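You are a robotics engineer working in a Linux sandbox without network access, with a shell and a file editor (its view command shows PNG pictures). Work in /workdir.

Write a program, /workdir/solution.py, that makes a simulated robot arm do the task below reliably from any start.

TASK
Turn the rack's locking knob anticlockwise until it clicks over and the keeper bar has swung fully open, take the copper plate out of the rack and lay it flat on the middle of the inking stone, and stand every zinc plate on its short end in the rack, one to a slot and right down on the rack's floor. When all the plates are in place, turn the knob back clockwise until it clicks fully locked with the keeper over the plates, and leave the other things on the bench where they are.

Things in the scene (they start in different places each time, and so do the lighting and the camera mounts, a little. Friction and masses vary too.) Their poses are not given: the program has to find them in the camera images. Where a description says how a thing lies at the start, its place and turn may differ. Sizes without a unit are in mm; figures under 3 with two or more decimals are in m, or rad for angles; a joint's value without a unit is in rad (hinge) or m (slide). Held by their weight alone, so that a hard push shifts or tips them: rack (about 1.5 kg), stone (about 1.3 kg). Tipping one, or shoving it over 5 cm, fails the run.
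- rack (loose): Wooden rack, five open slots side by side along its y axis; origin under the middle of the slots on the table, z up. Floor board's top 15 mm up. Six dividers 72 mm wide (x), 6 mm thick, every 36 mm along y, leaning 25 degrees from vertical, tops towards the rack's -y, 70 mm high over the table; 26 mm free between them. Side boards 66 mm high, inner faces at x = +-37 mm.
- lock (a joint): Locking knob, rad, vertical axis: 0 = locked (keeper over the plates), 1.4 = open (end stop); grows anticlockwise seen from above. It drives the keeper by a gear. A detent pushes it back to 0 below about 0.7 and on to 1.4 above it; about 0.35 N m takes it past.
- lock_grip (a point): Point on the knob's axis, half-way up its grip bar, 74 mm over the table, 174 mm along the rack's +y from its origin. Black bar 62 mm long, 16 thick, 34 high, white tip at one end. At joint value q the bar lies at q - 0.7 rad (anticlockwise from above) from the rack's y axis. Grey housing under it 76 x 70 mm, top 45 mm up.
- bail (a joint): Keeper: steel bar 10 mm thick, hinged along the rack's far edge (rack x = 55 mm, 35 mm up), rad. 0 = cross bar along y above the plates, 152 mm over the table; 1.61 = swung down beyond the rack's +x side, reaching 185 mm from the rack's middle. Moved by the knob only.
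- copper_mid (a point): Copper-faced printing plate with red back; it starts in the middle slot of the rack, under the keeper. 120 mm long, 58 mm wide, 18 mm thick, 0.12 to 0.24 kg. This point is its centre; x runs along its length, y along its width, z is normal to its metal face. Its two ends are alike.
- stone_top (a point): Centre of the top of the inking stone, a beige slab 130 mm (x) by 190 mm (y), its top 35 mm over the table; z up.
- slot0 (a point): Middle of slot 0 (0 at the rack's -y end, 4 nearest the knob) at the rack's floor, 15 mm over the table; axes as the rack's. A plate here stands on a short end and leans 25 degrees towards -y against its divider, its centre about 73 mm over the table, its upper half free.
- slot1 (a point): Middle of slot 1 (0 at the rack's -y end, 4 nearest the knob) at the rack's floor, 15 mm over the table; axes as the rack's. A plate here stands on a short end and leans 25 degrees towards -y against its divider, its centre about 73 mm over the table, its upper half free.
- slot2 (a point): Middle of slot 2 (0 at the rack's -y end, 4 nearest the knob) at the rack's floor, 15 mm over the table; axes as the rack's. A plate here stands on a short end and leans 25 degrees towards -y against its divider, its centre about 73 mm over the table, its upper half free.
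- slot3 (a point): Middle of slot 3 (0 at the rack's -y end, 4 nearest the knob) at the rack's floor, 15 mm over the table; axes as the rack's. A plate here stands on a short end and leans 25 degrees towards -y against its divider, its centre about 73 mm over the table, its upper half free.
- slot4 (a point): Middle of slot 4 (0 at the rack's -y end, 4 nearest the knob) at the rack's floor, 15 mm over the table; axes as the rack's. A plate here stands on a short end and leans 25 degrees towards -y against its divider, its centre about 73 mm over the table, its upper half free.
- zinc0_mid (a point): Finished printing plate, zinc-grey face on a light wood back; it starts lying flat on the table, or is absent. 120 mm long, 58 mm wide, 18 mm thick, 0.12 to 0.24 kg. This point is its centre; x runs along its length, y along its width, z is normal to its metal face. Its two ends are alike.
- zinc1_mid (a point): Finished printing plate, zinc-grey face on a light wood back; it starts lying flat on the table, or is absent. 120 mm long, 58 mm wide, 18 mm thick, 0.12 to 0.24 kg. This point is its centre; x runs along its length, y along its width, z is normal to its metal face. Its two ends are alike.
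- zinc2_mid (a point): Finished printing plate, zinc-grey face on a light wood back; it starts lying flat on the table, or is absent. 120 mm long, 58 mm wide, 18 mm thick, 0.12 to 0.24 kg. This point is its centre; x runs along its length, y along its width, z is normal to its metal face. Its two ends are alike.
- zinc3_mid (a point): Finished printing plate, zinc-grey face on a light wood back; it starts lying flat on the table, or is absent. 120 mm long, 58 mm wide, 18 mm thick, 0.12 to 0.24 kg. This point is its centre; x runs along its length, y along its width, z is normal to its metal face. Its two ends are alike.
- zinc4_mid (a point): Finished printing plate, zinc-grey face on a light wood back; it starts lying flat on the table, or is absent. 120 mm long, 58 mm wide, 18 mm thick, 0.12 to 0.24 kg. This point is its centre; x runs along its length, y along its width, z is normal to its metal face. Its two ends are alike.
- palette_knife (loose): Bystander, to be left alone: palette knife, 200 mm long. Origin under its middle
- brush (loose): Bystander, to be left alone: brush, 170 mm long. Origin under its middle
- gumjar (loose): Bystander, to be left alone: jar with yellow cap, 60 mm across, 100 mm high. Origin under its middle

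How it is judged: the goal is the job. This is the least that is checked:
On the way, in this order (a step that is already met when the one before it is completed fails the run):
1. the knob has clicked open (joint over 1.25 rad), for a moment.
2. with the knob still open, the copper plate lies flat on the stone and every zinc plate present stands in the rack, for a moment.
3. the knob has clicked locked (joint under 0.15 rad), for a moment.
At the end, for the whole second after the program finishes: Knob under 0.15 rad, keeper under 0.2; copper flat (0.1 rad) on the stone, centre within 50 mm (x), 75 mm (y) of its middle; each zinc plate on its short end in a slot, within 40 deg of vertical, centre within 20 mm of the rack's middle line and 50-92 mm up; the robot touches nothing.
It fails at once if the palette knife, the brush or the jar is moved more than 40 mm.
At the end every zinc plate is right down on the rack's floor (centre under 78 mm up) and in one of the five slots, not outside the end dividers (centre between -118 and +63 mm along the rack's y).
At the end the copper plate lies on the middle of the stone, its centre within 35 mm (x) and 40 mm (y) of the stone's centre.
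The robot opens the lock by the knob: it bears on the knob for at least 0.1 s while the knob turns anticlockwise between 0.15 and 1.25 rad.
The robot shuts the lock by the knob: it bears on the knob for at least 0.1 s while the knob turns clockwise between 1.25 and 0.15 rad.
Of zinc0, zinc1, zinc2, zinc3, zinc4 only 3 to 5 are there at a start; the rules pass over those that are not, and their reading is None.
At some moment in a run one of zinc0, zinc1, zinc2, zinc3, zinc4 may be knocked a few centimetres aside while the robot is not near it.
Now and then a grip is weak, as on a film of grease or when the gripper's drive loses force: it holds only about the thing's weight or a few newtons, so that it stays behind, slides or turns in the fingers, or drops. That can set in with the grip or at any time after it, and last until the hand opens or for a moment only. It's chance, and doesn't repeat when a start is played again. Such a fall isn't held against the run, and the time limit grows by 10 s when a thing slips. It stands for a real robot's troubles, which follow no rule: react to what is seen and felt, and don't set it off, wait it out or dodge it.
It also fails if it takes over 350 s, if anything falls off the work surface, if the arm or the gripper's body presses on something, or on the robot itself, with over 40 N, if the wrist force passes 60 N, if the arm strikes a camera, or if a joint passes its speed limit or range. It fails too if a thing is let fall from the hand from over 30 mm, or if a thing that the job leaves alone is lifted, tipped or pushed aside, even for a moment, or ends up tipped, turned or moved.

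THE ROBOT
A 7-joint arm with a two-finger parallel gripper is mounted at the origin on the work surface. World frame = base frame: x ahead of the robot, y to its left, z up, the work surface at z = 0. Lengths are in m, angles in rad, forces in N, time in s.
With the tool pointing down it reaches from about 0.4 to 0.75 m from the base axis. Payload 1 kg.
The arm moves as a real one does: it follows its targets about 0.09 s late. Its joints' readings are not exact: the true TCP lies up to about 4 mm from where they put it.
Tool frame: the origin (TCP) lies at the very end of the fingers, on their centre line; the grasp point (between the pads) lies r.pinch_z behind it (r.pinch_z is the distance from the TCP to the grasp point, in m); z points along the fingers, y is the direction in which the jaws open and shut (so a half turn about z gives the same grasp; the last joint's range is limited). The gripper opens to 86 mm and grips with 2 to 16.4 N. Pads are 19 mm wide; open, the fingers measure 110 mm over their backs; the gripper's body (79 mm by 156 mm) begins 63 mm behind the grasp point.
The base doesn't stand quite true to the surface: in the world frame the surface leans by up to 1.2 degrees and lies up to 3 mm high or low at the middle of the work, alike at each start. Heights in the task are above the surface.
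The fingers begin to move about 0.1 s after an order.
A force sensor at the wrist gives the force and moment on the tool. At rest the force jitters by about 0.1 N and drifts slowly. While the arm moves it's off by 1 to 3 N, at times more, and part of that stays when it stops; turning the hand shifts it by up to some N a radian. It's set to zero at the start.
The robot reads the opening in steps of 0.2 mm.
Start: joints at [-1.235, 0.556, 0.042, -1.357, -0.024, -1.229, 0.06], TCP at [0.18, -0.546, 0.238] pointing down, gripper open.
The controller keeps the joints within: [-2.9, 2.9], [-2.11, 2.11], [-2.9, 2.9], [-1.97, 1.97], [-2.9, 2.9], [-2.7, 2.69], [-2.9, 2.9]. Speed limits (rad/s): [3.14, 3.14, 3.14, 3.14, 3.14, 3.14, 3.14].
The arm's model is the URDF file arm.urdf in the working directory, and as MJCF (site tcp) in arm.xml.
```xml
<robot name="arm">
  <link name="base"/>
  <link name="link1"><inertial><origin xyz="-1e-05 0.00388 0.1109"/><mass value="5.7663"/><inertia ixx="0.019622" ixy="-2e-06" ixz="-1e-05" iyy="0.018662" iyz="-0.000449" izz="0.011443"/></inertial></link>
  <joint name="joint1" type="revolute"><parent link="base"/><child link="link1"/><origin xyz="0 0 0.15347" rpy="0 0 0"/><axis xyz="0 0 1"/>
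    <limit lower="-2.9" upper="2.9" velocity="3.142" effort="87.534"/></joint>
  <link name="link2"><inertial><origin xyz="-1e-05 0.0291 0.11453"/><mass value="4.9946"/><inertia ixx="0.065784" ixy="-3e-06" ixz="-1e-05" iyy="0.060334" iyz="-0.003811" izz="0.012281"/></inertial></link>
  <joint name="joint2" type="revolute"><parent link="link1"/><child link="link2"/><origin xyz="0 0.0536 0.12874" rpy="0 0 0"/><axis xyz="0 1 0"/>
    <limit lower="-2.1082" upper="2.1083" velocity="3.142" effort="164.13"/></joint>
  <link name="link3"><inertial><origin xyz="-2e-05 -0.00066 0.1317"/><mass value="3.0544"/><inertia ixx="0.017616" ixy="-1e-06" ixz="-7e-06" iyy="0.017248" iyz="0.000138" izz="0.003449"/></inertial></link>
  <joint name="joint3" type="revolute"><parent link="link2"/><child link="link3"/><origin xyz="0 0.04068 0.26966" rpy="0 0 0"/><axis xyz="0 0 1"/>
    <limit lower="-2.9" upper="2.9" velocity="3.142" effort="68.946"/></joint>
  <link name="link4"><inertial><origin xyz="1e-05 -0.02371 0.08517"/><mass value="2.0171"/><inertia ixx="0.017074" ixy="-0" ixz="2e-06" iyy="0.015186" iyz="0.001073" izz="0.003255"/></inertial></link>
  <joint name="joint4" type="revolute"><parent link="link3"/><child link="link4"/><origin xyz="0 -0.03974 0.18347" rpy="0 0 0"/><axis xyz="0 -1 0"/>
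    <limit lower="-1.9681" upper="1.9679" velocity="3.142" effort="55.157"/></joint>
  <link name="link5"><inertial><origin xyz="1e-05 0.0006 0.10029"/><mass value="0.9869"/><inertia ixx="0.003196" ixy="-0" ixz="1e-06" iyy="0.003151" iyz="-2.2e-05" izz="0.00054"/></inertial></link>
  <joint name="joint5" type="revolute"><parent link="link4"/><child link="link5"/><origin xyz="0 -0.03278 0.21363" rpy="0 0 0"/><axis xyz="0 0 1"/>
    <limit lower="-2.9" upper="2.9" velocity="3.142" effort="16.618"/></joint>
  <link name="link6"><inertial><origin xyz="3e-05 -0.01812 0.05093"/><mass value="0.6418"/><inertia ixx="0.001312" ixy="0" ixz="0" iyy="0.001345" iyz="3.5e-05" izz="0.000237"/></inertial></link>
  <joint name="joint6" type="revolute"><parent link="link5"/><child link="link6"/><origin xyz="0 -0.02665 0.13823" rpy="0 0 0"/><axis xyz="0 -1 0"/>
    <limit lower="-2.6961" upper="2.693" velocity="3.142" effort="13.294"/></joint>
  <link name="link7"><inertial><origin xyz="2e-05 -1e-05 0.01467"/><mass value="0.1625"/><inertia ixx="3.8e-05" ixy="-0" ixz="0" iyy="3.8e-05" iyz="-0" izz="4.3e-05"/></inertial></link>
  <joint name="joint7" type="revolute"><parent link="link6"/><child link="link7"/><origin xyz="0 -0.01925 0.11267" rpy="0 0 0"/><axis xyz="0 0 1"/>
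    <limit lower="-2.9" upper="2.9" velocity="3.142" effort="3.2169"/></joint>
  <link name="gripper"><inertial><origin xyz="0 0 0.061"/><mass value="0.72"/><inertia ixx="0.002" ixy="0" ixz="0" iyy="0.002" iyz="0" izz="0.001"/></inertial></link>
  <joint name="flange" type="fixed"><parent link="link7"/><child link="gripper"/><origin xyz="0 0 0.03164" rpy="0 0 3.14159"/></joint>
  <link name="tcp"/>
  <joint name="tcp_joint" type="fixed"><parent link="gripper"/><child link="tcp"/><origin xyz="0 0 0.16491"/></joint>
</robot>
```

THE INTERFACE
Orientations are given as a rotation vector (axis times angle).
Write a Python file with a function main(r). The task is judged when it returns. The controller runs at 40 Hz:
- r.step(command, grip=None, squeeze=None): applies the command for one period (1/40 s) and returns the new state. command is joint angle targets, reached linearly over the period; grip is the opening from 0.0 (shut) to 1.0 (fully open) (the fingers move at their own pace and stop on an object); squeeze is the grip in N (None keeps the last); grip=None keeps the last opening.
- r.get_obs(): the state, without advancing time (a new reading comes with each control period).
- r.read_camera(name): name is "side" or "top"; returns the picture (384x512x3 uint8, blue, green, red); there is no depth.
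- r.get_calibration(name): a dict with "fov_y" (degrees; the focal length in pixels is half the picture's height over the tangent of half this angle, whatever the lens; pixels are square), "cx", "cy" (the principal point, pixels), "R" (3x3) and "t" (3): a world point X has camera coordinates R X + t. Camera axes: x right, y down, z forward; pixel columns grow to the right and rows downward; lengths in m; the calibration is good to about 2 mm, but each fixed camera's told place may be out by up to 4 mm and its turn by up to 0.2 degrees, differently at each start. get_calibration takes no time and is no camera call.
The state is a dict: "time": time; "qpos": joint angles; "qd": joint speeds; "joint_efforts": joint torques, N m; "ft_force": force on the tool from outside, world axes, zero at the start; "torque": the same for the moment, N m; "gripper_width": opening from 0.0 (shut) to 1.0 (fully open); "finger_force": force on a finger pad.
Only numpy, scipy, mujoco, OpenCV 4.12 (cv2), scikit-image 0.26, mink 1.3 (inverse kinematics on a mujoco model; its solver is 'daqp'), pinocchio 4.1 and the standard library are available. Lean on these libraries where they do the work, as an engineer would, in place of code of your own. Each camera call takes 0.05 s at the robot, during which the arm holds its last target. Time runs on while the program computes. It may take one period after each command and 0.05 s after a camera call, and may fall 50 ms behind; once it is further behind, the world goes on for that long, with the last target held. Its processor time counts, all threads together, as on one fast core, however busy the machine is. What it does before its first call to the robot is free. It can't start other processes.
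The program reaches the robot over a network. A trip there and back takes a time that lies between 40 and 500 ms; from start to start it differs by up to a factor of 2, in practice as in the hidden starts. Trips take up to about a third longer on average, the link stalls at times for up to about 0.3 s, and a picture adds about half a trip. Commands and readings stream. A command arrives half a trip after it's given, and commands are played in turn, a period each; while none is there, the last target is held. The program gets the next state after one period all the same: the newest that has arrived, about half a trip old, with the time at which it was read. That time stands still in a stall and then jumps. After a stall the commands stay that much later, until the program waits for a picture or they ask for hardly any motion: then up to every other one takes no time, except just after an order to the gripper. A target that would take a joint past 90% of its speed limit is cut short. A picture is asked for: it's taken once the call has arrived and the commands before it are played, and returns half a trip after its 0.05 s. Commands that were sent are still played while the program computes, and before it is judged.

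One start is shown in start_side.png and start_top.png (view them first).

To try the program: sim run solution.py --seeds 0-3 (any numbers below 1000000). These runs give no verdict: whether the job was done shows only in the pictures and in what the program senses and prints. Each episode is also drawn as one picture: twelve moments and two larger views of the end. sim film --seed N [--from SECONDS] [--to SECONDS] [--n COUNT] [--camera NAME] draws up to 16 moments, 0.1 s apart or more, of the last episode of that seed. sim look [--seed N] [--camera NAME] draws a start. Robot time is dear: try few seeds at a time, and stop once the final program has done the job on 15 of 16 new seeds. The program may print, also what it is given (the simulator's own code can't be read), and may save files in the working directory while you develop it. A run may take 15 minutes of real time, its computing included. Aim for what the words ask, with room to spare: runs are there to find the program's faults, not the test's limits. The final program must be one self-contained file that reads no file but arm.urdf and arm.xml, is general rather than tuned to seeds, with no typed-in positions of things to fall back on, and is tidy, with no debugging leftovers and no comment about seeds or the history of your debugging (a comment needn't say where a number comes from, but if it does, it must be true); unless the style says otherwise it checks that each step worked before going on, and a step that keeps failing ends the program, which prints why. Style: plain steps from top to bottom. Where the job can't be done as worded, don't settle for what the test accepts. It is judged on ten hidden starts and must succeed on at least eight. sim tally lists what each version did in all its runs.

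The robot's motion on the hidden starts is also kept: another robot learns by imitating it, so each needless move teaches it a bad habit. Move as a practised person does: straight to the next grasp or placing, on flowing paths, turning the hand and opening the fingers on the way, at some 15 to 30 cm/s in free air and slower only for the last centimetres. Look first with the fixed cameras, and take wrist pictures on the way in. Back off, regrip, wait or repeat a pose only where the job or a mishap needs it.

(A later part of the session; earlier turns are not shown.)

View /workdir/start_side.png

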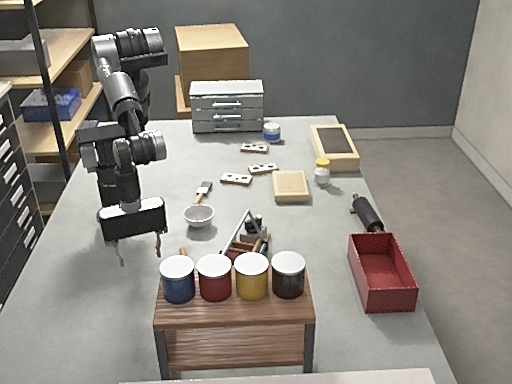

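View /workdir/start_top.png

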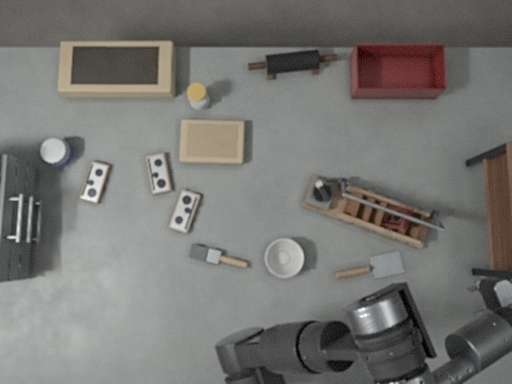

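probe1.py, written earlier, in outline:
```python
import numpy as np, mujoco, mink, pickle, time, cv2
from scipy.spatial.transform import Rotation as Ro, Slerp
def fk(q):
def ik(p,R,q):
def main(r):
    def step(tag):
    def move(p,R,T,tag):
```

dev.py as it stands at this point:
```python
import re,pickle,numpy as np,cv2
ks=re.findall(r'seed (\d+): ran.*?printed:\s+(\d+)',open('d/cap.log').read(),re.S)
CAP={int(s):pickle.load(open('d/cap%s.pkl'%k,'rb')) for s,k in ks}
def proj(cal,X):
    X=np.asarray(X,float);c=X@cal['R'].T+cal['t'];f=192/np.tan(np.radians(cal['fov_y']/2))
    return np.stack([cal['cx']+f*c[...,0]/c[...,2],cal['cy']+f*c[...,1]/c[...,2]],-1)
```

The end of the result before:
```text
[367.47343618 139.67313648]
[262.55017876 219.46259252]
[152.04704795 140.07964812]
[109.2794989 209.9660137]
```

```bash
cd /workdir; sed -i 's/(.45,.42))/(.58,.45),(.32,.13))/; s/(.66,.3),/(.72,.25),/' probe1.py; sim run probe1.py --seeds 0; cat > a1.py <<'E'
import pickle,numpy as np
from probe1 import fk
L,ims=pickle.load(open('d/p1.pkl','rb'))
import itertools
i=0
for tag,g in itertools.groupby(L,key=lambda l:l[0]):
    g=list(g)
    if tag in 'hc':
        _,q,o,_=g[-1];print(tag,round(o['time'],2),fk(q)[0].round(4),((fk(o['qpos'])[0]-fk(q)[0])*1e3).round(1),((o['qpos']-q)*1e3).round(1),o['ft_force'].round(1))
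    if tag=='t':
        for _,q,o,_ in g[-7:]:print('   ',round(o['time'],3),fk(q)[0][2].round(4),fk(o['qpos'])[0].round(4),o['ft_force'].round(1))
print([round(l[2]['gripper_width'],3) for l in L[38:100]])
for l in L[:40:4]:print(l[2]['time'],((l[2]['qpos']-l[1])*1e3).round(1))
E
python a1.py; python -c "import matplotlib"
```

```text
seed 0: ran (40.21 s)
  peaks (forces smoothed over 0.04 s; joint_speed as a share of its limit): {'wrist_N': 53.3, 'joint_speed': 0.69}
  printed:
    {'time': 0.0, 'qpos': array([-1.23560392,  0.56710716,  0.04388274, -1.36620269, -0.02131364,
           -1.22926987,  0.06032388]), 'qd': array([-0.00349957,  0.00809121, -0.00049531, -0.00616619,  0.00197353,
            0.00271833,  0.00034056]), 'joint_efforts': array([ 9.63744862e-02, -3.02580621e+01, -1.73995924e+00,  8.79577904e+00,
           -6.11530961e-01, -1.50169714e-01,  2.41359120e-02]), 'ft_force': array([0., 0., 0.]), 'torque': array([-0.00171208, -0.00110744, -0.00257524]), 'finger_force': 0.0, 'gripper_width': 1.0001636661211128}
seed 0 drawn, picture: /workdir/pics/film_15_0.png
1 run
h 0.89 [ 0.18   -0.5414  0.2288] [-0.6  1.3 -3.2] [ 0.1  3.9 -0.1 -3.1 -0.3  0.3 -0. ] [-0.  -0.4  0.6]
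h 5.59 [ 0.66 -0.35  0.02] [ 0.1 -0.6  1. ] [-0.3 -1.  -0.4  0.5 -0.1 -0.4 -0.1] [-5.7 -2.6  0.8]
    7.758 0.006 [ 0.6601 -0.3503  0.0099] [-5.5 -2.4  2.8]
    7.783 0.0057 [ 0.6602 -0.3503  0.0099] [-5.8 -2.3  3. ]
    7.8 0.0055 [ 0.6601 -0.3503  0.0099] [-5.8 -2.2  3.7]
    7.833 0.0052 [ 0.6601 -0.3503  0.0098] [-6.3 -1.9  5.2]
    7.858 0.005 [ 0.6601 -0.3503  0.0098] [-6.5 -1.8  5.4]
    7.883 0.0047 [ 0.6602 -0.3503  0.0098] [-6.8 -1.7  6.1]
    7.908 0.0045 [ 0.6601 -0.3503  0.0098] [-7.  -1.4  6.9]
c 8.31 [ 0.66   -0.35    0.0045] [ 0.2 -0.3  5.2] [ 0.8 -5.2 -1.2  3.6 -0.7 -8.8  0.7] [-9.1  0.4 13.5]
h 12.51 [ 0.4208 -0.0301  0.02  ] [2.8 0.2 1.1] [-0.1 -1.6  0.6  3.8 -0.5 -0.   0.3] [-5.3 -2.4  0.8]
    15.192 0.0007 [ 0.4231 -0.0296  0.0045] [-5.2 -2.5  1.1]
    15.225 0.0005 [ 0.4231 -0.0296  0.0042] [-5.4 -2.6  1.1]
    15.25 0.0002 [ 0.4231 -0.0296  0.0039] [-5.3 -2.6  1.1]
    15.275 -0.0 [ 0.4231 -0.0296  0.0037] [-5.2 -2.8  0.9]
    15.3 -0.0003 [ 0.4231 -0.0296  0.0034] [-5.3 -2.8  0.9]
    15.325 -0.0005 [ 0.4231 -0.0296  0.0032] [-5.4 -2.7  0.8]
    15.35 -0.0008 [ 0.4231 -0.0296  0.003 ] [-5.1 -1.7  8.9]
c 15.75 [ 0.4207 -0.0301 -0.0008] [2.4 0.5 3.7] [ 3.2 -6.6 -3.2  3.7 -1.4 -5.9  0.4] [-7.7 -0.6 25.6]
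h 19.94 [0.72 0.25 0.02] [0.1 1.  0.4] [ 0.1 -0.4  1.6  0.7 -0.3 -0.2  0.2] [-5.4 -2.8  0.8]
    23.025 -0.003 [0.7203 0.2499 0.0009] [-5.7 -2.5  3.2]
    23.05 -0.0033 [0.7203 0.2499 0.001 ] [-6.1 -2.7  3.5]
    23.075 -0.0035 [0.7203 0.2498 0.0009] [-6.2 -2.8  4.2]
    23.1 -0.0038 [0.7203 0.2499 0.0009] [-6.7 -2.6  5.3]
    23.125 -0.004 [0.7203 0.2499 0.0009] [-7.  -2.9  5.7]
    23.15 -0.0043 [0.7203 0.2499 0.0009] [-7.1 -2.9  6.1]
    23.175 -0.0045 [0.7203 0.2499 0.0009] [-7.5 -2.9  7.1]
c 23.57 [ 0.72    0.25   -0.0045] [ 0.3 -0.1  5.3] [ 0.8 -5.2 -1.3  3.4 -0.6 -8.6  0.7] [-10.1  -3.   13.4]
h 27.77 [0.58 0.45 0.02] [-0.6 -0.7 -1.2] [ 0.2  1.2 -0.5 -1.3 -0.1 -0.1  0. ] [-5.7 -2.7  0.3]
    31.308 -0.0077 [ 0.58    0.4503 -0.0027] [-5.5 -2.7  2.4]
    31.325 -0.008 [ 0.58    0.4503 -0.0027] [-6.  -2.9  2.7]
    31.358 -0.0082 [ 0.58    0.4503 -0.0027] [-5.9 -2.9  3.6]
    31.383 -0.0085 [ 0.58    0.4503 -0.0027] [-6.2 -2.9  4.6]
    31.4 -0.0087 [ 0.58    0.4503 -0.0027] [-6.5 -3.1  5.1]
    31.433 -0.009 [ 0.58    0.4503 -0.0027] [-6.8 -3.4  6. ]
    31.458 -0.0092 [ 0.5801  0.4503 -0.0027] [-7.1 -3.3  6.7]
c 31.86 [ 0.58    0.45   -0.0092] [0.1 0.3 6.4] [  0.8  -7.2  -0.6   3.5  -0.1 -11.    0.6] [-10.2  -4.7  16.4]
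h 36.06 [0.3272 0.1329 0.0204] [1.8 1.6 0.3] [ 0.4 -1.1  1.   3.8 -0.2  0.2  0.2] [-5.3 -2.6  1.2]
    37.125 0.0173 [0.3291 0.1339 0.0206] [-5.3 -2.6  1.2]
    37.15 0.0171 [0.3291 0.134  0.0205] [-5.4 -2.7  1.3]
    37.175 0.0168 [0.3291 0.134  0.0203] [-5.3 -2.8  1.2]
    37.192 0.0166 [0.3291 0.134  0.0201] [-5.1 -2.8  1.2]
    37.225 0.0163 [0.3291 0.134  0.0199] [-5.2 -2.   5.2]
    37.25 0.0161 [0.3291 0.134  0.0199] [-5.4 -2.2  6. ]
    37.275 0.0158 [0.3291 0.134  0.0199] [-5.6 -2.   7.2]
c 37.67 [0.3273 0.133  0.0158] [1.9 1.1 3.8] [ 1.7 -4.9 -7.9  3.8 -2.6 -8.2 -0.5] [-7.7  0.3 24.5]
[1.0, 1.0, 1.0, 1.0, 1.0, 1.0, 1.0, 1.0, 1.0, 1.0, 1.0, 1.0, 1.0, 1.0, 1.0, 0.991, 0.966, 0.941, 0.884, 0.837, 0.787, 0.735, 0.683, 0.63, 0.578, 0.524, 0.472, 0.42, 0.365, 0.313, 0.259, 0.206, 0.152, 0.1, 0.059, 0.034, 0.02, 0.011, 0.007, 0.005, 0.005, 0.005, 0.005, 0.005, 0.005, 0.005, 0.005, 0.005, 0.005, 0.005, 0.005, 0.005, 0.005, 0.005, 0.005, 0.005, 0.005, 0.005, 0.005, 0.005, 0.005, 0.005]
0.0 [0. 0. 0. 0. 0. 0. 0.]
0.0167 [ 0.  -0.  -0.1  0.  -0.   0.  -0.1]
0.1167 [ 0.1 -1.8 -0.4  1.6 -0.5  0.3 -0. ]
0.2083 [ 0.3  0.6 -0.4 -0.1 -0.6  0.4 -0. ]
0.3083 [-0.2  5.  -0.1 -3.9 -0.  -0.  -0. ]
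0.4083 [ 0.2  2.8 -0.3 -1.9 -0.6  0.6 -0. ]
0.5167 [-0.1  4.3 -0.2 -3.3 -0.2  0.3 -0. ]
0.6083 [ 0.2  3.3 -0.3 -2.5 -0.4  0.4 -0. ]
0.7083 [ 0.   4.  -0.2 -3.1 -0.3  0.2 -0. ]
0.8083 [ 0.1  3.7 -0.3 -2.9 -0.3  0.2 -0. ]
Traceback (most recent call last):
  File "<string>", line 1, in <module>
    import matplotlib
ModuleNotFoundError: No module named 'matplotlib'
```

```bash
cd /workdir; cat > a1.py <<'E'
import pickle,numpy as np,cv2
from probe1 import fk
L,ims=pickle.load(open('d/p1.pkl','rb'))
F=np.array([l[2]['ft_force'] for l in L]);k=np.argmax(np.linalg.norm(F,axis=1))
for l in L[k-8:k+14]:print(l[0],round(l[2]['time'],3),fk(l[1])[0].round(4),fk(l[2]['qpos'])[0].round(4),l[2]['ft_force'].round(1))
print()
for i,l in list(enumerate(L))[40:230:4]:print(l[0],i/40,round(l[2]['time'],3),fk(l[1])[0].round(4),fk(l[2]['qpos'])[0].round(4),l[2]['ft_force'].round(1),l[2]['torque'].round(2))
cv2.imwrite('d/z.png',np.vstack([np.hstack([i[0] for i in ims[:4]]),np.hstack([i[1] for i in ims[:4]])]))
E
python a1.py
```

View /workdir/d/z.png

View /workdir/pics/film_15_0.png

```text
m 37.775 [0.3316 0.1347 0.0174] [0.3291 0.134  0.0196] [-7.8  0.3 24.5]
m 37.8 [0.3315 0.1347 0.0188] [0.3291 0.134  0.0196] [-7.8  0.3 24.4]
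m 37.817 [0.3314 0.1346 0.0208] [0.3291 0.134  0.0196] [-7.8  0.2 24.5]
m 37.85 [0.3313 0.1346 0.0234] [0.3291 0.134  0.0196] [-7.8  0.2 24.5]
m 37.875 [0.3312 0.1346 0.0266] [0.3291 0.134  0.0196] [-7.8  0.2 24.5]
m 37.9 [0.331  0.1345 0.0305] [0.3291 0.134  0.0196] [-7.9  0.3 24.6]
m 37.925 [0.3308 0.1344 0.0351] [0.3291 0.134  0.0196] [-7.7  0.1 24.4]
m 37.942 [0.3306 0.1343 0.0403] [0.3291 0.134  0.0196] [-7.2  1.7 27.8]
m 37.975 [0.3304 0.1342 0.0462] [0.3287 0.1333 0.0193] [-1.5 14.5 69.7]
m 38.0 [0.3301 0.1341 0.0526] [0.3286 0.1324 0.0194] [-5.5  7.8 52.5]
m 38.025 [0.3297 0.134  0.0596] [0.3288 0.1324 0.0197] [-11.9  -0.3  23.3]
m 38.05 [0.3294 0.1338 0.067 ] [0.3307 0.1319 0.0199] [-9.3  0.9 15.9]
m 38.067 [0.329  0.1336 0.0749] [0.3328 0.1307 0.02  ] [-6.5 -0.9  9.8]
m 38.1 [0.3286 0.1335 0.0831] [0.3361 0.1289 0.0205] [-1.3 -5.4  1. ]
m 38.125 [0.3281 0.1333 0.0915] [0.3352 0.13   0.0213] [-4.7 -4.7  1.4]
m 38.15 [0.3277 0.1331 0.1001] [0.3336 0.1322 0.0224] [-6.7 -1.4  0.2]
m 38.175 [0.3272 0.1329 0.1088] [0.333  0.1334 0.0242] [-6.  -0.7  0. ]
m 38.2 [0.3268 0.1327 0.1175] [0.3326 0.1331 0.0268] [-5.8 -1.5  0.6]
m 38.225 [0.3263 0.1326 0.126 ] [0.3326 0.1319 0.0303] [-6.1 -2.5  0.2]
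m 38.25 [0.3259 0.1324 0.1345] [0.3328 0.1307 0.0344] [-5.7 -3.7  0.2]
m 38.275 [0.3254 0.1322 0.1426] [0.3326 0.1301 0.0393] [-5.  -3.  -0.6]
m 38.292 [0.325  0.132  0.1504] [0.3323 0.1301 0.0429] [-5.5 -2.9 -0.3]

m 1.0 0.917 [ 0.1801 -0.5414  0.2288] [ 0.1794 -0.5402  0.226 ] [-0.  -0.3  0.7] [-0.03 -0.    0.  ]
m 1.1 1.008 [ 0.1813 -0.5402  0.2289] [ 0.1795 -0.5406  0.2274] [ 0.1 -0.2  0.8] [-0.02  0.    0.  ]
m 1.2 1.117 [ 0.1864 -0.535   0.2293] [ 0.1797 -0.541   0.2282] [-0.2 -0.   0.9] [-0.02  0.    0.  ]
m 1.3 1.217 [ 0.1972 -0.5241  0.2303] [ 0.18   -0.5413  0.2294] [-1.1 -0.8 -0.1] [-0.08  0.11  0.01]
m 1.4 1.317 [ 0.2141 -0.5072  0.2318] [ 0.183  -0.5415  0.2331] [-0.  -0.7  1.8] [-0.05 -0.03 -0.  ]
m 1.5 1.417 [ 0.2365 -0.4846  0.2338] [ 0.1849 -0.5385  0.2308] [-1.1 -1.2  0.6] [-0.09  0.07  0.  ]
m 1.6 1.517 [ 0.2632 -0.4577  0.2361] [ 0.1943 -0.528   0.229 ] [-0.8  0.   0.3] [-0.05  0.07  0.  ]
m 1.7 1.617 [ 0.2925 -0.4282  0.2387] [ 0.2108 -0.5121  0.2306] [-1.6 -0.1  1.5] [-0.06  0.06  0.  ]
m 1.8 1.717 [ 0.3224 -0.3982  0.2414] [ 0.2324 -0.4906  0.2329] [-1.5  0.5  0.8] [-0.05  0.08  0.  ]
m 1.9 1.817 [ 0.3506 -0.3698  0.2439] [ 0.2591 -0.4641  0.2356] [-2.6 -0.2  0.1] [-0.03  0.09  0.01]
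m 2.0 1.917 [ 0.3754 -0.3449  0.2461] [ 0.2885 -0.4348  0.2386] [-2.  -0.7  1.4] [-0.03  0.1   0.01]
m 2.1 2.017 [ 0.3952 -0.325   0.2478] [ 0.3188 -0.4043  0.2416] [-3.2 -1.   1.1] [-0.02  0.11  0.02]
m 2.2 2.117 [ 0.409  -0.3111  0.249 ] [ 0.3478 -0.3749  0.2443] [-4.5 -1.2  1.9] [-0.02  0.13  0.03]
m 2.3 2.217 [ 0.4168 -0.3032  0.2497] [ 0.3739 -0.349   0.2464] [-4.8 -2.3  1.5] [-0.05  0.1   0.04]
m 2.4 2.317 [ 0.4197 -0.3003  0.25  ] [ 0.3928 -0.326   0.2462] [-4.9 -0.5  1.6] [-0.02  0.13  0.04]
m 2.5 2.408 [ 0.42 -0.3   0.25] [ 0.4063 -0.3115  0.2484] [-4.2 -1.9  0.7] [-0.04  0.14  0.05]
m 2.6 2.517 [ 0.4212 -0.3003  0.2497] [ 0.4165 -0.3015  0.2506] [-5.1 -2.2  0.6] [-0.05  0.15  0.05]
m 2.7 2.617 [ 0.4264 -0.3013  0.2487] [ 0.4202 -0.2987  0.2522] [-5.1 -2.5  1. ] [-0.07  0.17  0.04]
m 2.8 2.717 [ 0.4372 -0.3036  0.2464] [ 0.4203 -0.299   0.2512] [-5.2 -2.2  0.4] [-0.08  0.18  0.04]
m 2.9 2.817 [ 0.454  -0.3071  0.2429] [ 0.4201 -0.3004  0.2507] [-5.6 -2.7  0.8] [-0.08  0.2   0.04]
m 3.0 2.917 [ 0.4764 -0.3118  0.2382] [ 0.4246 -0.3017  0.2497] [-5.4 -2.5  0.8] [-0.08  0.22  0.05]
m 3.1 3.008 [ 0.5032 -0.3173  0.2327] [ 0.4335 -0.3035  0.2477] [-6.6 -3.3  1.1] [-0.07  0.22  0.04]
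m 3.2 3.117 [ 0.5325 -0.3234  0.2266] [ 0.4503 -0.3069  0.244 ] [-5.6 -2.5  0.7] [-0.07  0.21  0.04]
m 3.3 3.217 [ 0.5624 -0.3297  0.2203] [ 0.4718 -0.3113  0.2393] [-6.1 -3.3  1.4] [-0.07  0.21  0.04]
m 3.4 3.317 [ 0.5906 -0.3355  0.2145] [ 0.4978 -0.3166  0.2335] [-5.  -3.9  0.9] [-0.08  0.2   0.05]
m 3.5 3.417 [ 0.6154 -0.3407  0.2093] [ 0.5268 -0.3225  0.2268] [-6.4 -2.9  1.4] [-0.08  0.19  0.05]
m 3.6 3.517 [ 0.6352 -0.3448  0.2052] [ 0.5567 -0.3285  0.2198] [-4.8 -2.3  0.3] [-0.08  0.17  0.05]
m 3.7 3.617 [ 0.649  -0.3477  0.2023] [ 0.5854 -0.3343  0.2129] [-5.5 -2.9  0. ] [-0.09  0.16  0.05]
m 3.8 3.708 [ 0.6568 -0.3493  0.2007] [ 0.6089 -0.339   0.207 ] [-5.1 -3.4  0.8] [-0.09  0.15  0.04]
m 3.9 3.817 [ 0.6597 -0.3499  0.2001] [ 0.6316 -0.3435  0.2011] [-4.1 -2.7  0.7] [-0.1   0.14  0.04]
m 4.0 3.917 [ 0.66 -0.35  0.2 ] [ 0.6465 -0.3464  0.1968] [-4.7 -2.7  0.2] [-0.08  0.14  0.05]
m 4.1 4.017 [ 0.66   -0.35    0.1971] [ 0.6554 -0.3483  0.194 ] [-5.2 -2.3  0.9] [-0.08  0.15  0.05]
m 4.2 4.117 [ 0.66   -0.35    0.1858] [ 0.6591 -0.3491  0.193 ] [-4.9 -3.1  0.6] [-0.09  0.14  0.05]
m 4.3 4.217 [ 0.66   -0.35    0.1644] [ 0.6596 -0.3494  0.195 ] [-5.3 -2.8  1.3] [-0.07  0.19  0.05]
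m 4.4 4.317 [ 0.66   -0.35    0.1349] [ 0.6602 -0.35    0.1947] [-5.7 -2.3  1.4] [-0.06  0.22  0.05]
m 4.5 4.417 [ 0.66   -0.35    0.1016] [ 0.6616 -0.3508  0.1869] [-5.9 -2.5  2.2] [-0.09  0.18  0.05]
m 4.6 4.517 [ 0.66   -0.35    0.0695] [ 0.6615 -0.3504  0.1687] [-5.2 -2.5  0.4] [-0.07  0.18  0.04]
m 4.7 4.617 [ 0.66   -0.35    0.0437] [ 0.6629 -0.3512  0.1462] [-5.  -3.2  2.1] [-0.09  0.17  0.04]
m 4.8 4.717 [ 0.66   -0.35    0.0273] [ 0.6626 -0.3507  0.1127] [-5.6 -3.2  0.9] [-0.09  0.19  0.04]
m 4.9 4.808 [ 0.66   -0.35    0.0207] [ 0.6618 -0.3503  0.0812] [-5.5 -3.5  0.1] [-0.08  0.18  0.04]
h 5.0 4.917 [ 0.66 -0.35  0.02] [ 0.6612 -0.35    0.0504] [-4.9 -2.7  0.4] [-0.08  0.18  0.04]
h 5.1 5.017 [ 0.66 -0.35  0.02] [ 0.6608 -0.3497  0.031 ] [-5.  -3.1 -0.2] [-0.09  0.18  0.04]
h 5.2 5.117 [ 0.66 -0.35  0.02] [ 0.6606 -0.3496  0.0221] [-5.7 -2.7 -0. ] [-0.08  0.18  0.04]
h 5.3 5.217 [ 0.66 -0.35  0.02] [ 0.661  -0.3504  0.0216] [-5.2 -2.9  1. ] [-0.07  0.18  0.04]
h 5.4 5.317 [ 0.66 -0.35  0.02] [ 0.6611 -0.3511  0.0219] [-5.3 -2.8  0.8] [-0.09  0.18  0.03]
h 5.5 5.417 [ 0.66 -0.35  0.02] [ 0.6603 -0.3504  0.0211] [-5.5 -2.5  0.6] [-0.08  0.19  0.04]
h 5.6 5.517 [ 0.66 -0.35  0.02] [ 0.6604 -0.3505  0.0213] [-5.4 -2.8  1.1] [-0.08  0.17  0.05]
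t 5.7 6.383 [ 0.66   -0.35    0.0197] [ 0.6599 -0.3503  0.0199] [-5.2 -2.7  0.8] [-0.08  0.17  0.04]
```

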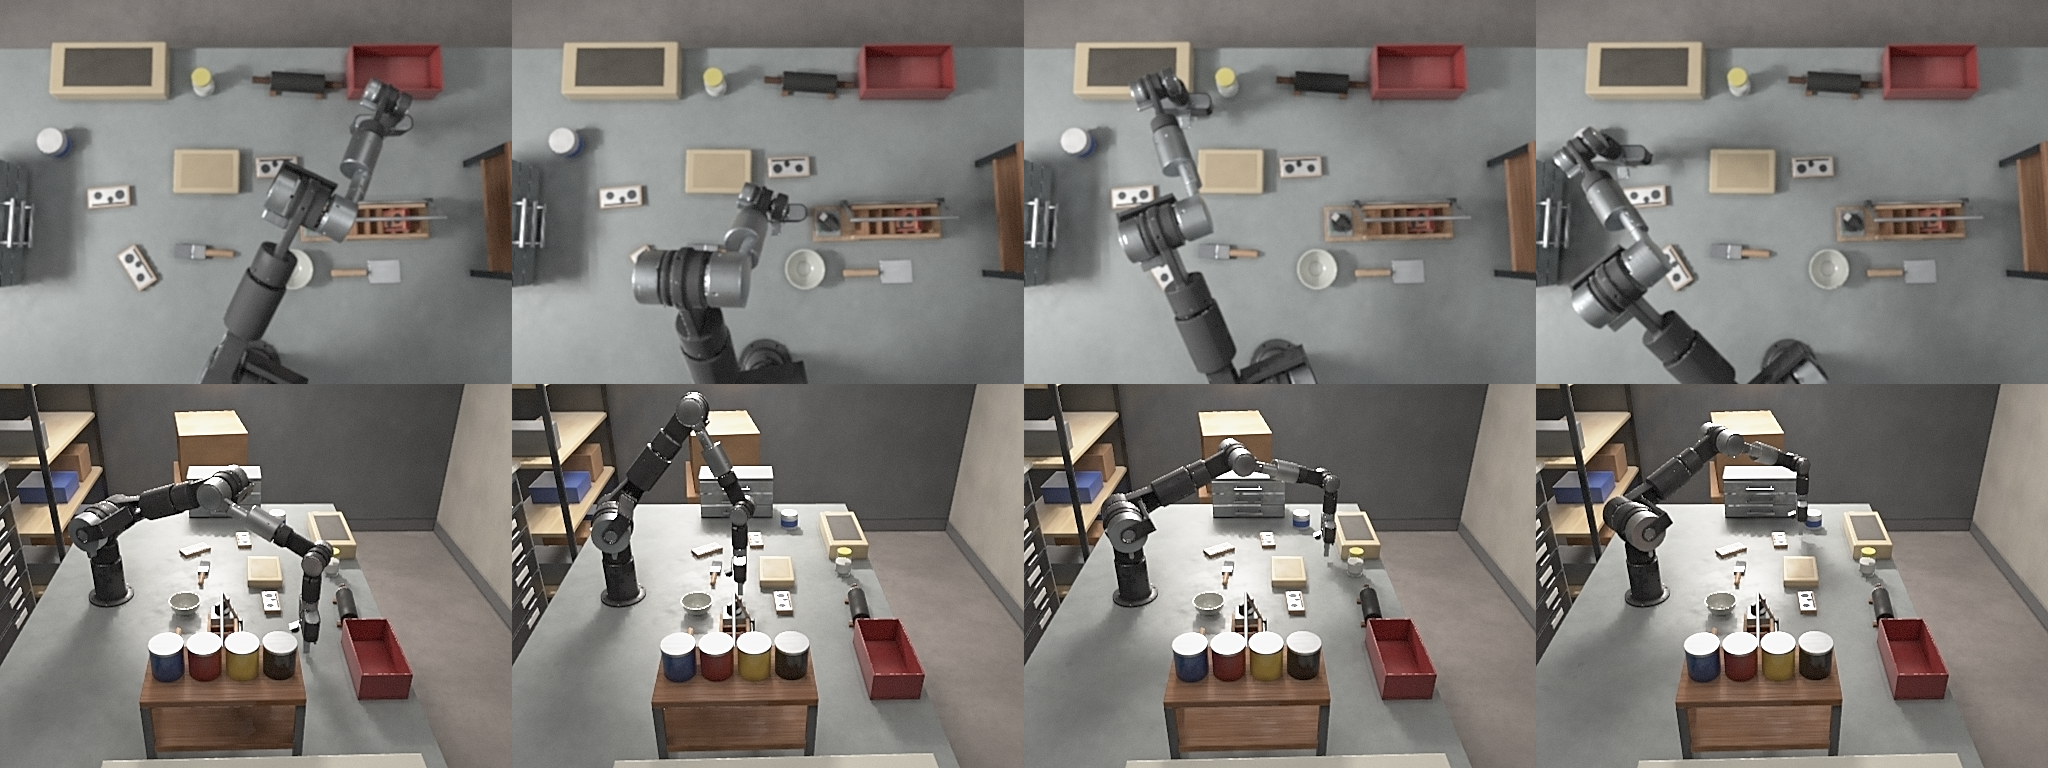

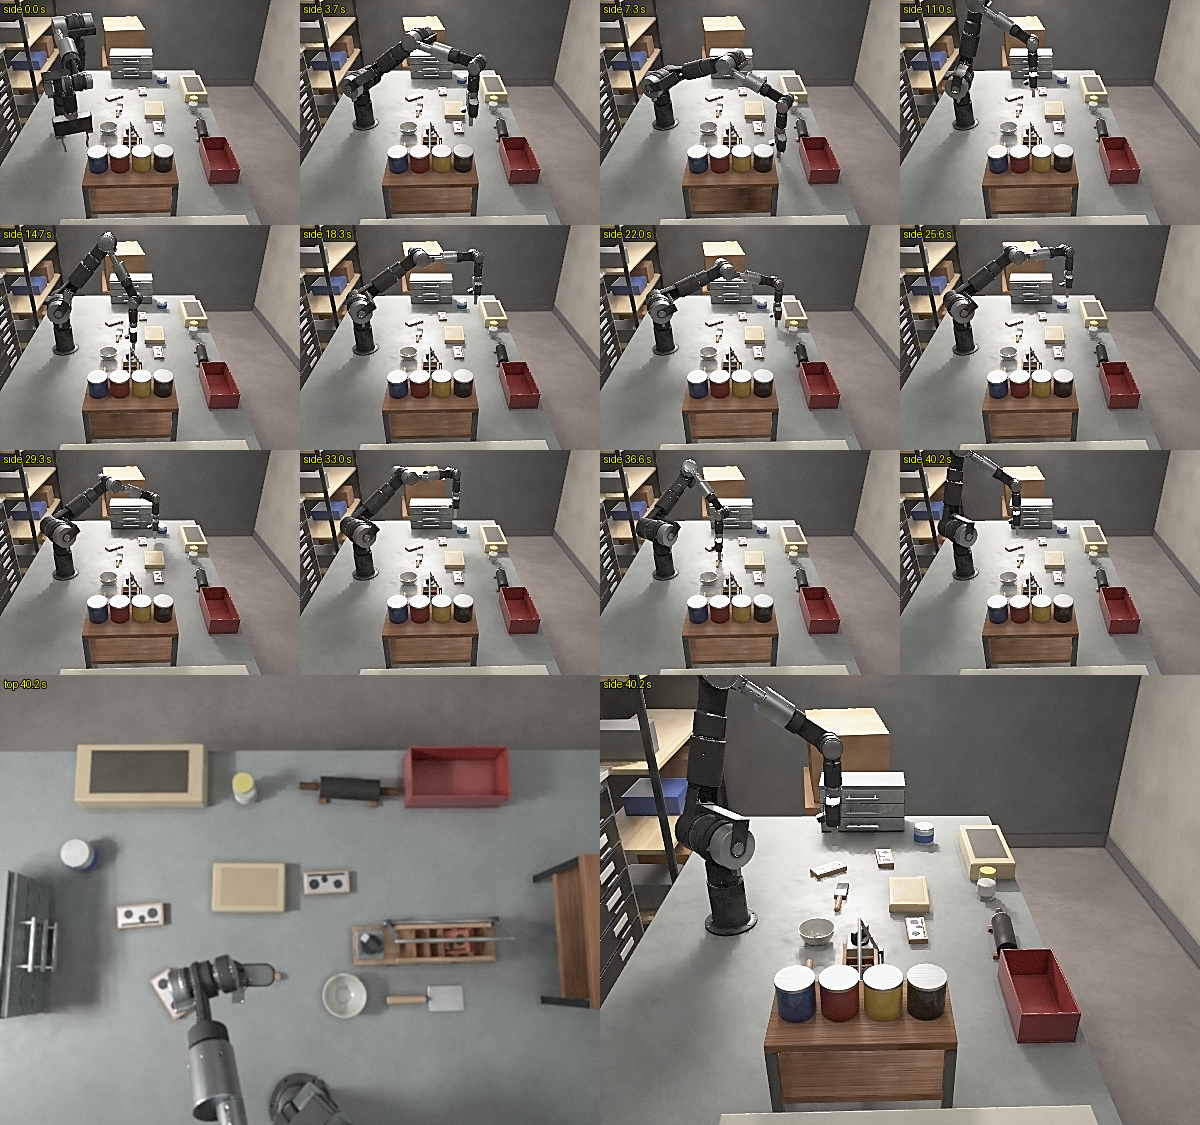

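```bash
cd /workdir; cat > a1.py <<'E'
import pickle,numpy as np,cv2
from probe1 import fk
from dev import *
L,ims=pickle.load(open('d/p1.pkl','rb'))
t=[]
for k in (0,2,3,4):
  p,R=fk(ims[k][2]['qpos']);c=CAP[0]['side_cal'];u=proj(c,p).astype(int)
  z=cv2.resize(ims[k][1][u[1]-70:u[1]+15,u[0]-28:u[0]+28],None,fx=8,fy=8,interpolation=cv2.INTER_CUBIC)
  for h in (0,.05,.1,.15):
    for x in (-.05,0,.05):
      v=(proj(c,p+R@[x,0,-h])-[u[0]-28,u[1]-70]+.5)*8;cv2.circle(z,tuple(v.astype(int)),3,(0,0,255),-1)
  t.append(z)
a=np.hstack(t)
b=np.hstack([cv2.resize(CAP[s]['side'][0][160:270,70:182],None,fx=4,fy=4,interpolation=cv2.INTER_CUBIC) for s in (0,1,2,3)])
cv2.imwrite('d/z.png',np.vstack([a,b]))
E
python a1.py
```

View /workdir/d/z.png

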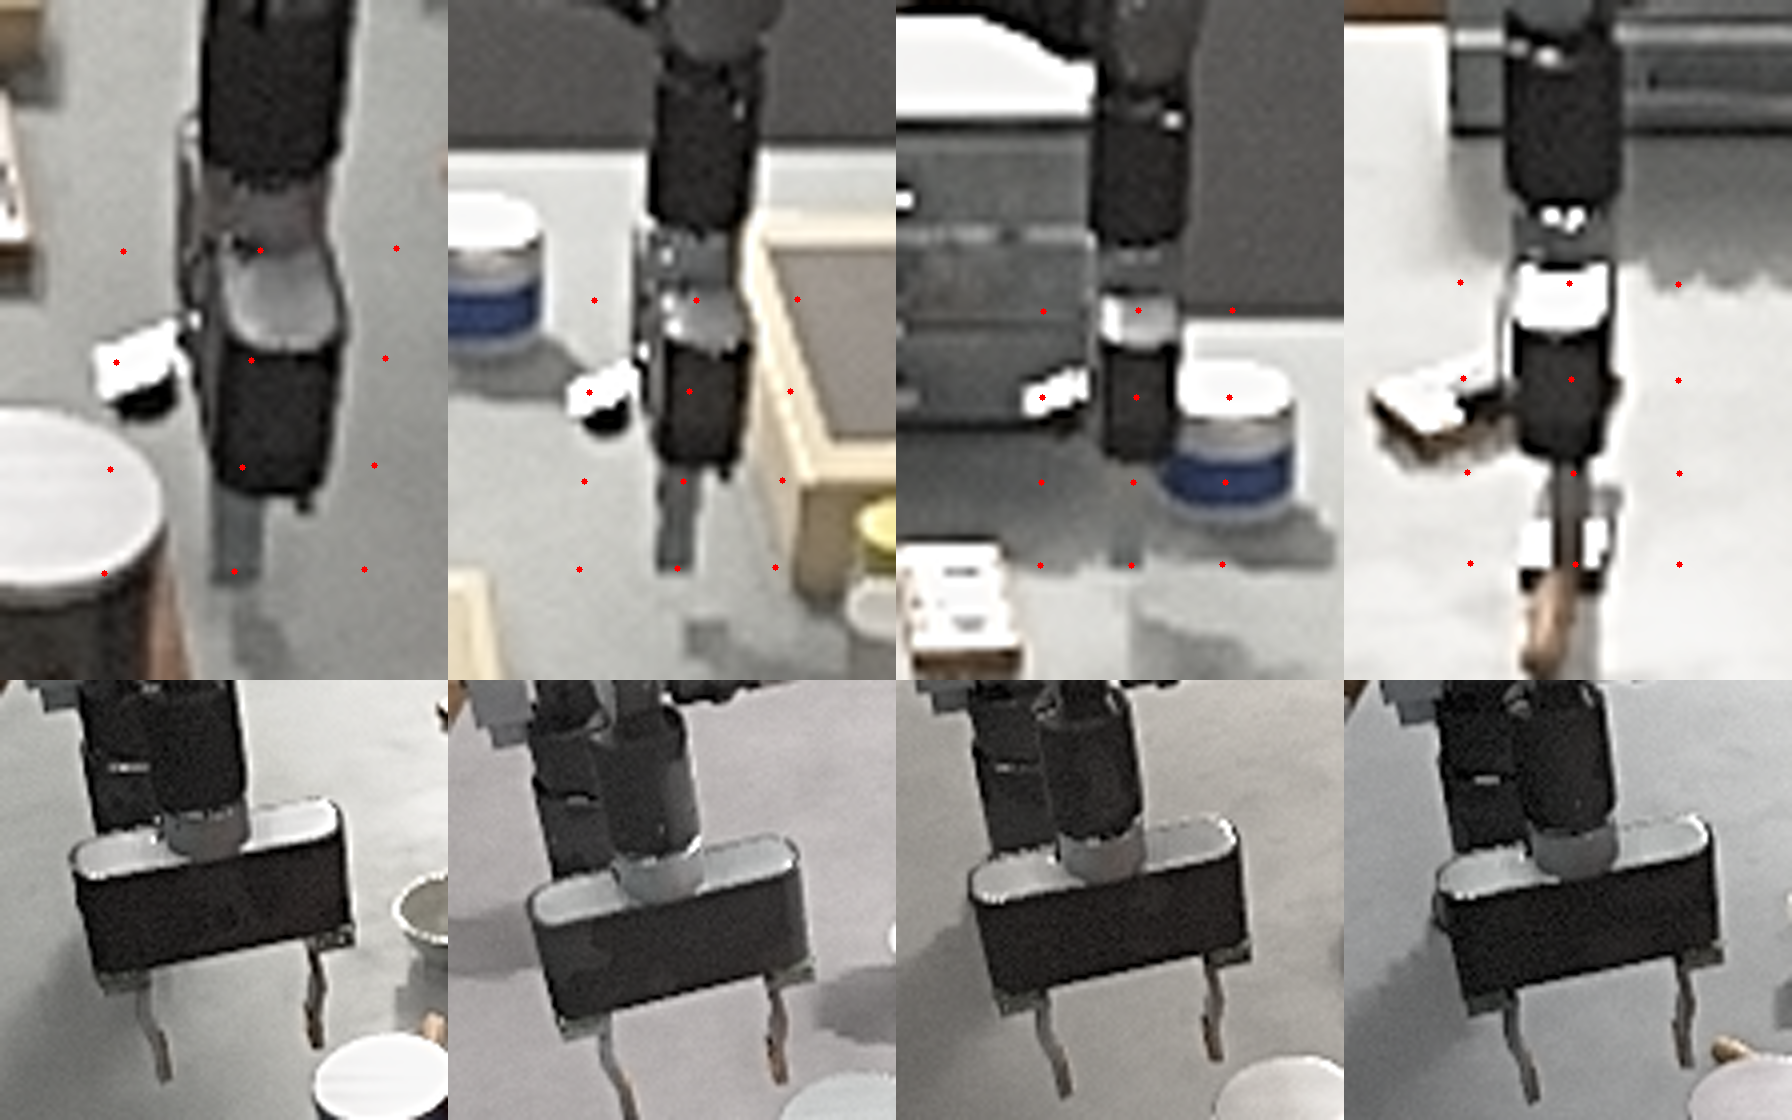

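```bash
cd /workdir; cat >> dev.py <<'E'
def bench(x,y): return .0037+.007*(x-.55)-.015*y
def patch(im,cal,pose,h,xr,yr,res):
    x,y=np.meshgrid(np.arange(xr[0],xr[1]+1e-9,res),np.arange(yr[0],yr[1]+1e-9,res),indexing='ij')
    c,s=np.cos(pose[2]),np.sin(pose[2]);X=pose[0]+c*x-s*y;Y=pose[1]+s*x+c*y
    u=proj(cal,np.stack([X,Y,bench(X,Y)+h],-1)).astype('f4')
    return cv2.remap(im,u[...,0],u[...,1],cv2.INTER_CUBIC)
E
cat > a2.py <<'E'
from dev import *
T=[];
for s in CAP:
    im=np.mean(CAP[s]['top'],0).astype('f4');cal=CAP[s]['top_cal']
    p=patch(im,cal,(0,0,0),.02,(.15,.9),(-.6,.65),.003)
    g=cv2.GaussianBlur(p,(0,0),1);L=np.log(g+8);w=L[...,2]-L[...,0];w-=np.median(w)
    r=L[...,2]-L[...,1];r-=np.median(r)
    T.append(np.clip(np.dstack([0*w,w*400,r*400]),0,255).astype('u1'))
cv2.imwrite('d/z.png',np.vstack([np.hstack(T[i:i+4]) for i in (0,4,8)]))
E
python a2.py
```

View /workdir/d/z.png

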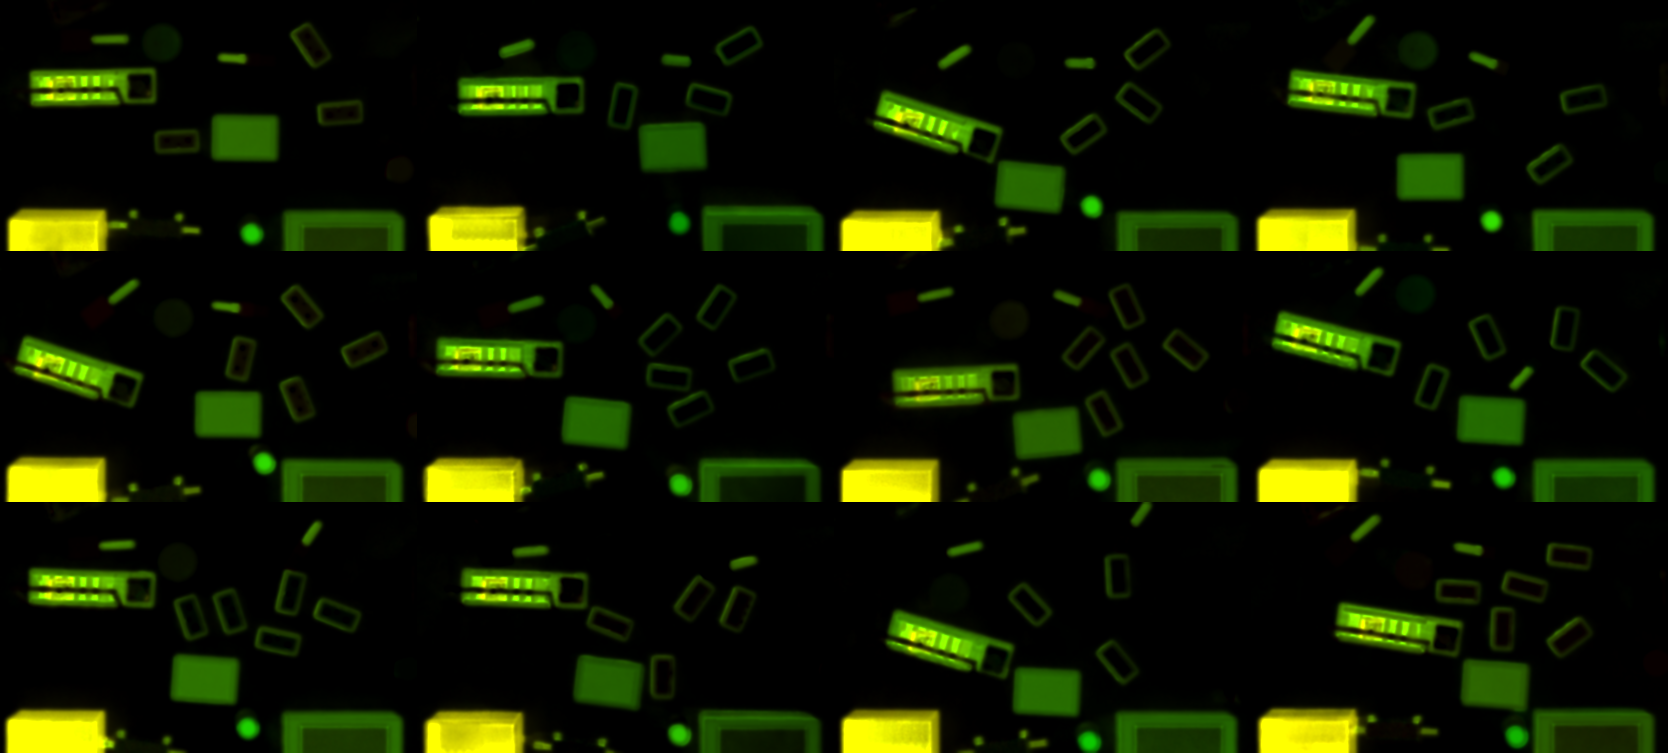

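```bash
cd /workdir; cat > a2.py <<'E'
from dev import *
from scipy import ndimage as ni
P={};PL=[]
for s in CAP:
    im=np.mean(CAP[s]['top'],0).astype('f4');cal=CAP[s]['top_cal']
    p=patch(im,cal,(0,0,0),.02,(.15,.9),(-.6,.65),.003)
    g=cv2.GaussianBlur(p,(0,0),1);L=np.log(g+8);w=L[...,2]-L[...,0];w-=np.median(w)
    lab,n=ni.label(ni.binary_fill_holes(w>.15))
    for k in range(1,n+1):
        pts=np.argwhere(lab==k)*.003+[.15,-.6]
        c,(a,b),t=cv2.minAreaRect(pts.astype('f4'));t=np.radians(t)
        if a>b:a,b,t=b,a,t+np.pi/2
        t=(t+np.pi/2)%np.pi-np.pi/2
        if .33<b<.42 and a<.14 and c[0]<.7:
            print(s,np.round(c,3),round(a,3),round(b,3),round(np.degrees(t),1))
            e=np.array(c)+(b/2-.22)*np.array([-np.sin(t),np.cos(t)]);P[s]=(e[0],e[1],t)
pickle.dump(P,open('d/coarse.pkl','wb'))
rows=[]
for h in (.015,.066,.152):
  r=[]
  for s in (0,2,11):
    im=np.mean(CAP[s]['top'],0).astype('f4');cal=CAP[s]['top_cal']
    z=np.clip(patch(im,cal,P[s],h,(-.08,.08),(-.18,.24),.0007)*1.3,0,255).astype('u1')
    for y in np.arange(-.15,.24,.05):cv2.line(z,(int((y+.18)/.0007),0),(int((y+.18)/.0007),12),(0,255,255))
    for x in (-.05,0,.05):cv2.line(z,(0,int((x+.08)/.0007)),(12,int((x+.08)/.0007)),(0,255,255))
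    r.append(z)
  rows.append(np.hstack(r))
cv2.imwrite('d/z.png',np.vstack(rows))
E
python a2.py
```

View /workdir/d/z.png

```text
0 [ 0.411 -0.324] 0.108 0.373 1.0
1 [ 0.432 -0.291] 0.102 0.372 0.0
2 [ 0.532 -0.294] 0.119 0.376 -17.9
3 [ 0.433 -0.302] 0.112 0.375 -6.7
4 [ 0.516 -0.369] 0.118 0.376 -18.1
5 [ 0.47  -0.355] 0.112 0.373 -1.2
6 [ 0.554 -0.237] 0.114 0.371 2.7
7 [ 0.43  -0.349] 0.116 0.377 -14.7
8 [ 0.407 -0.327] 0.11 0.377 -1.7
9 [ 0.409 -0.283] 0.11 0.372 -2.2
10 [ 0.581 -0.257] 0.119 0.374 -16.8
11 [ 0.526 -0.16 ] 0.102 0.373 -9.9
```

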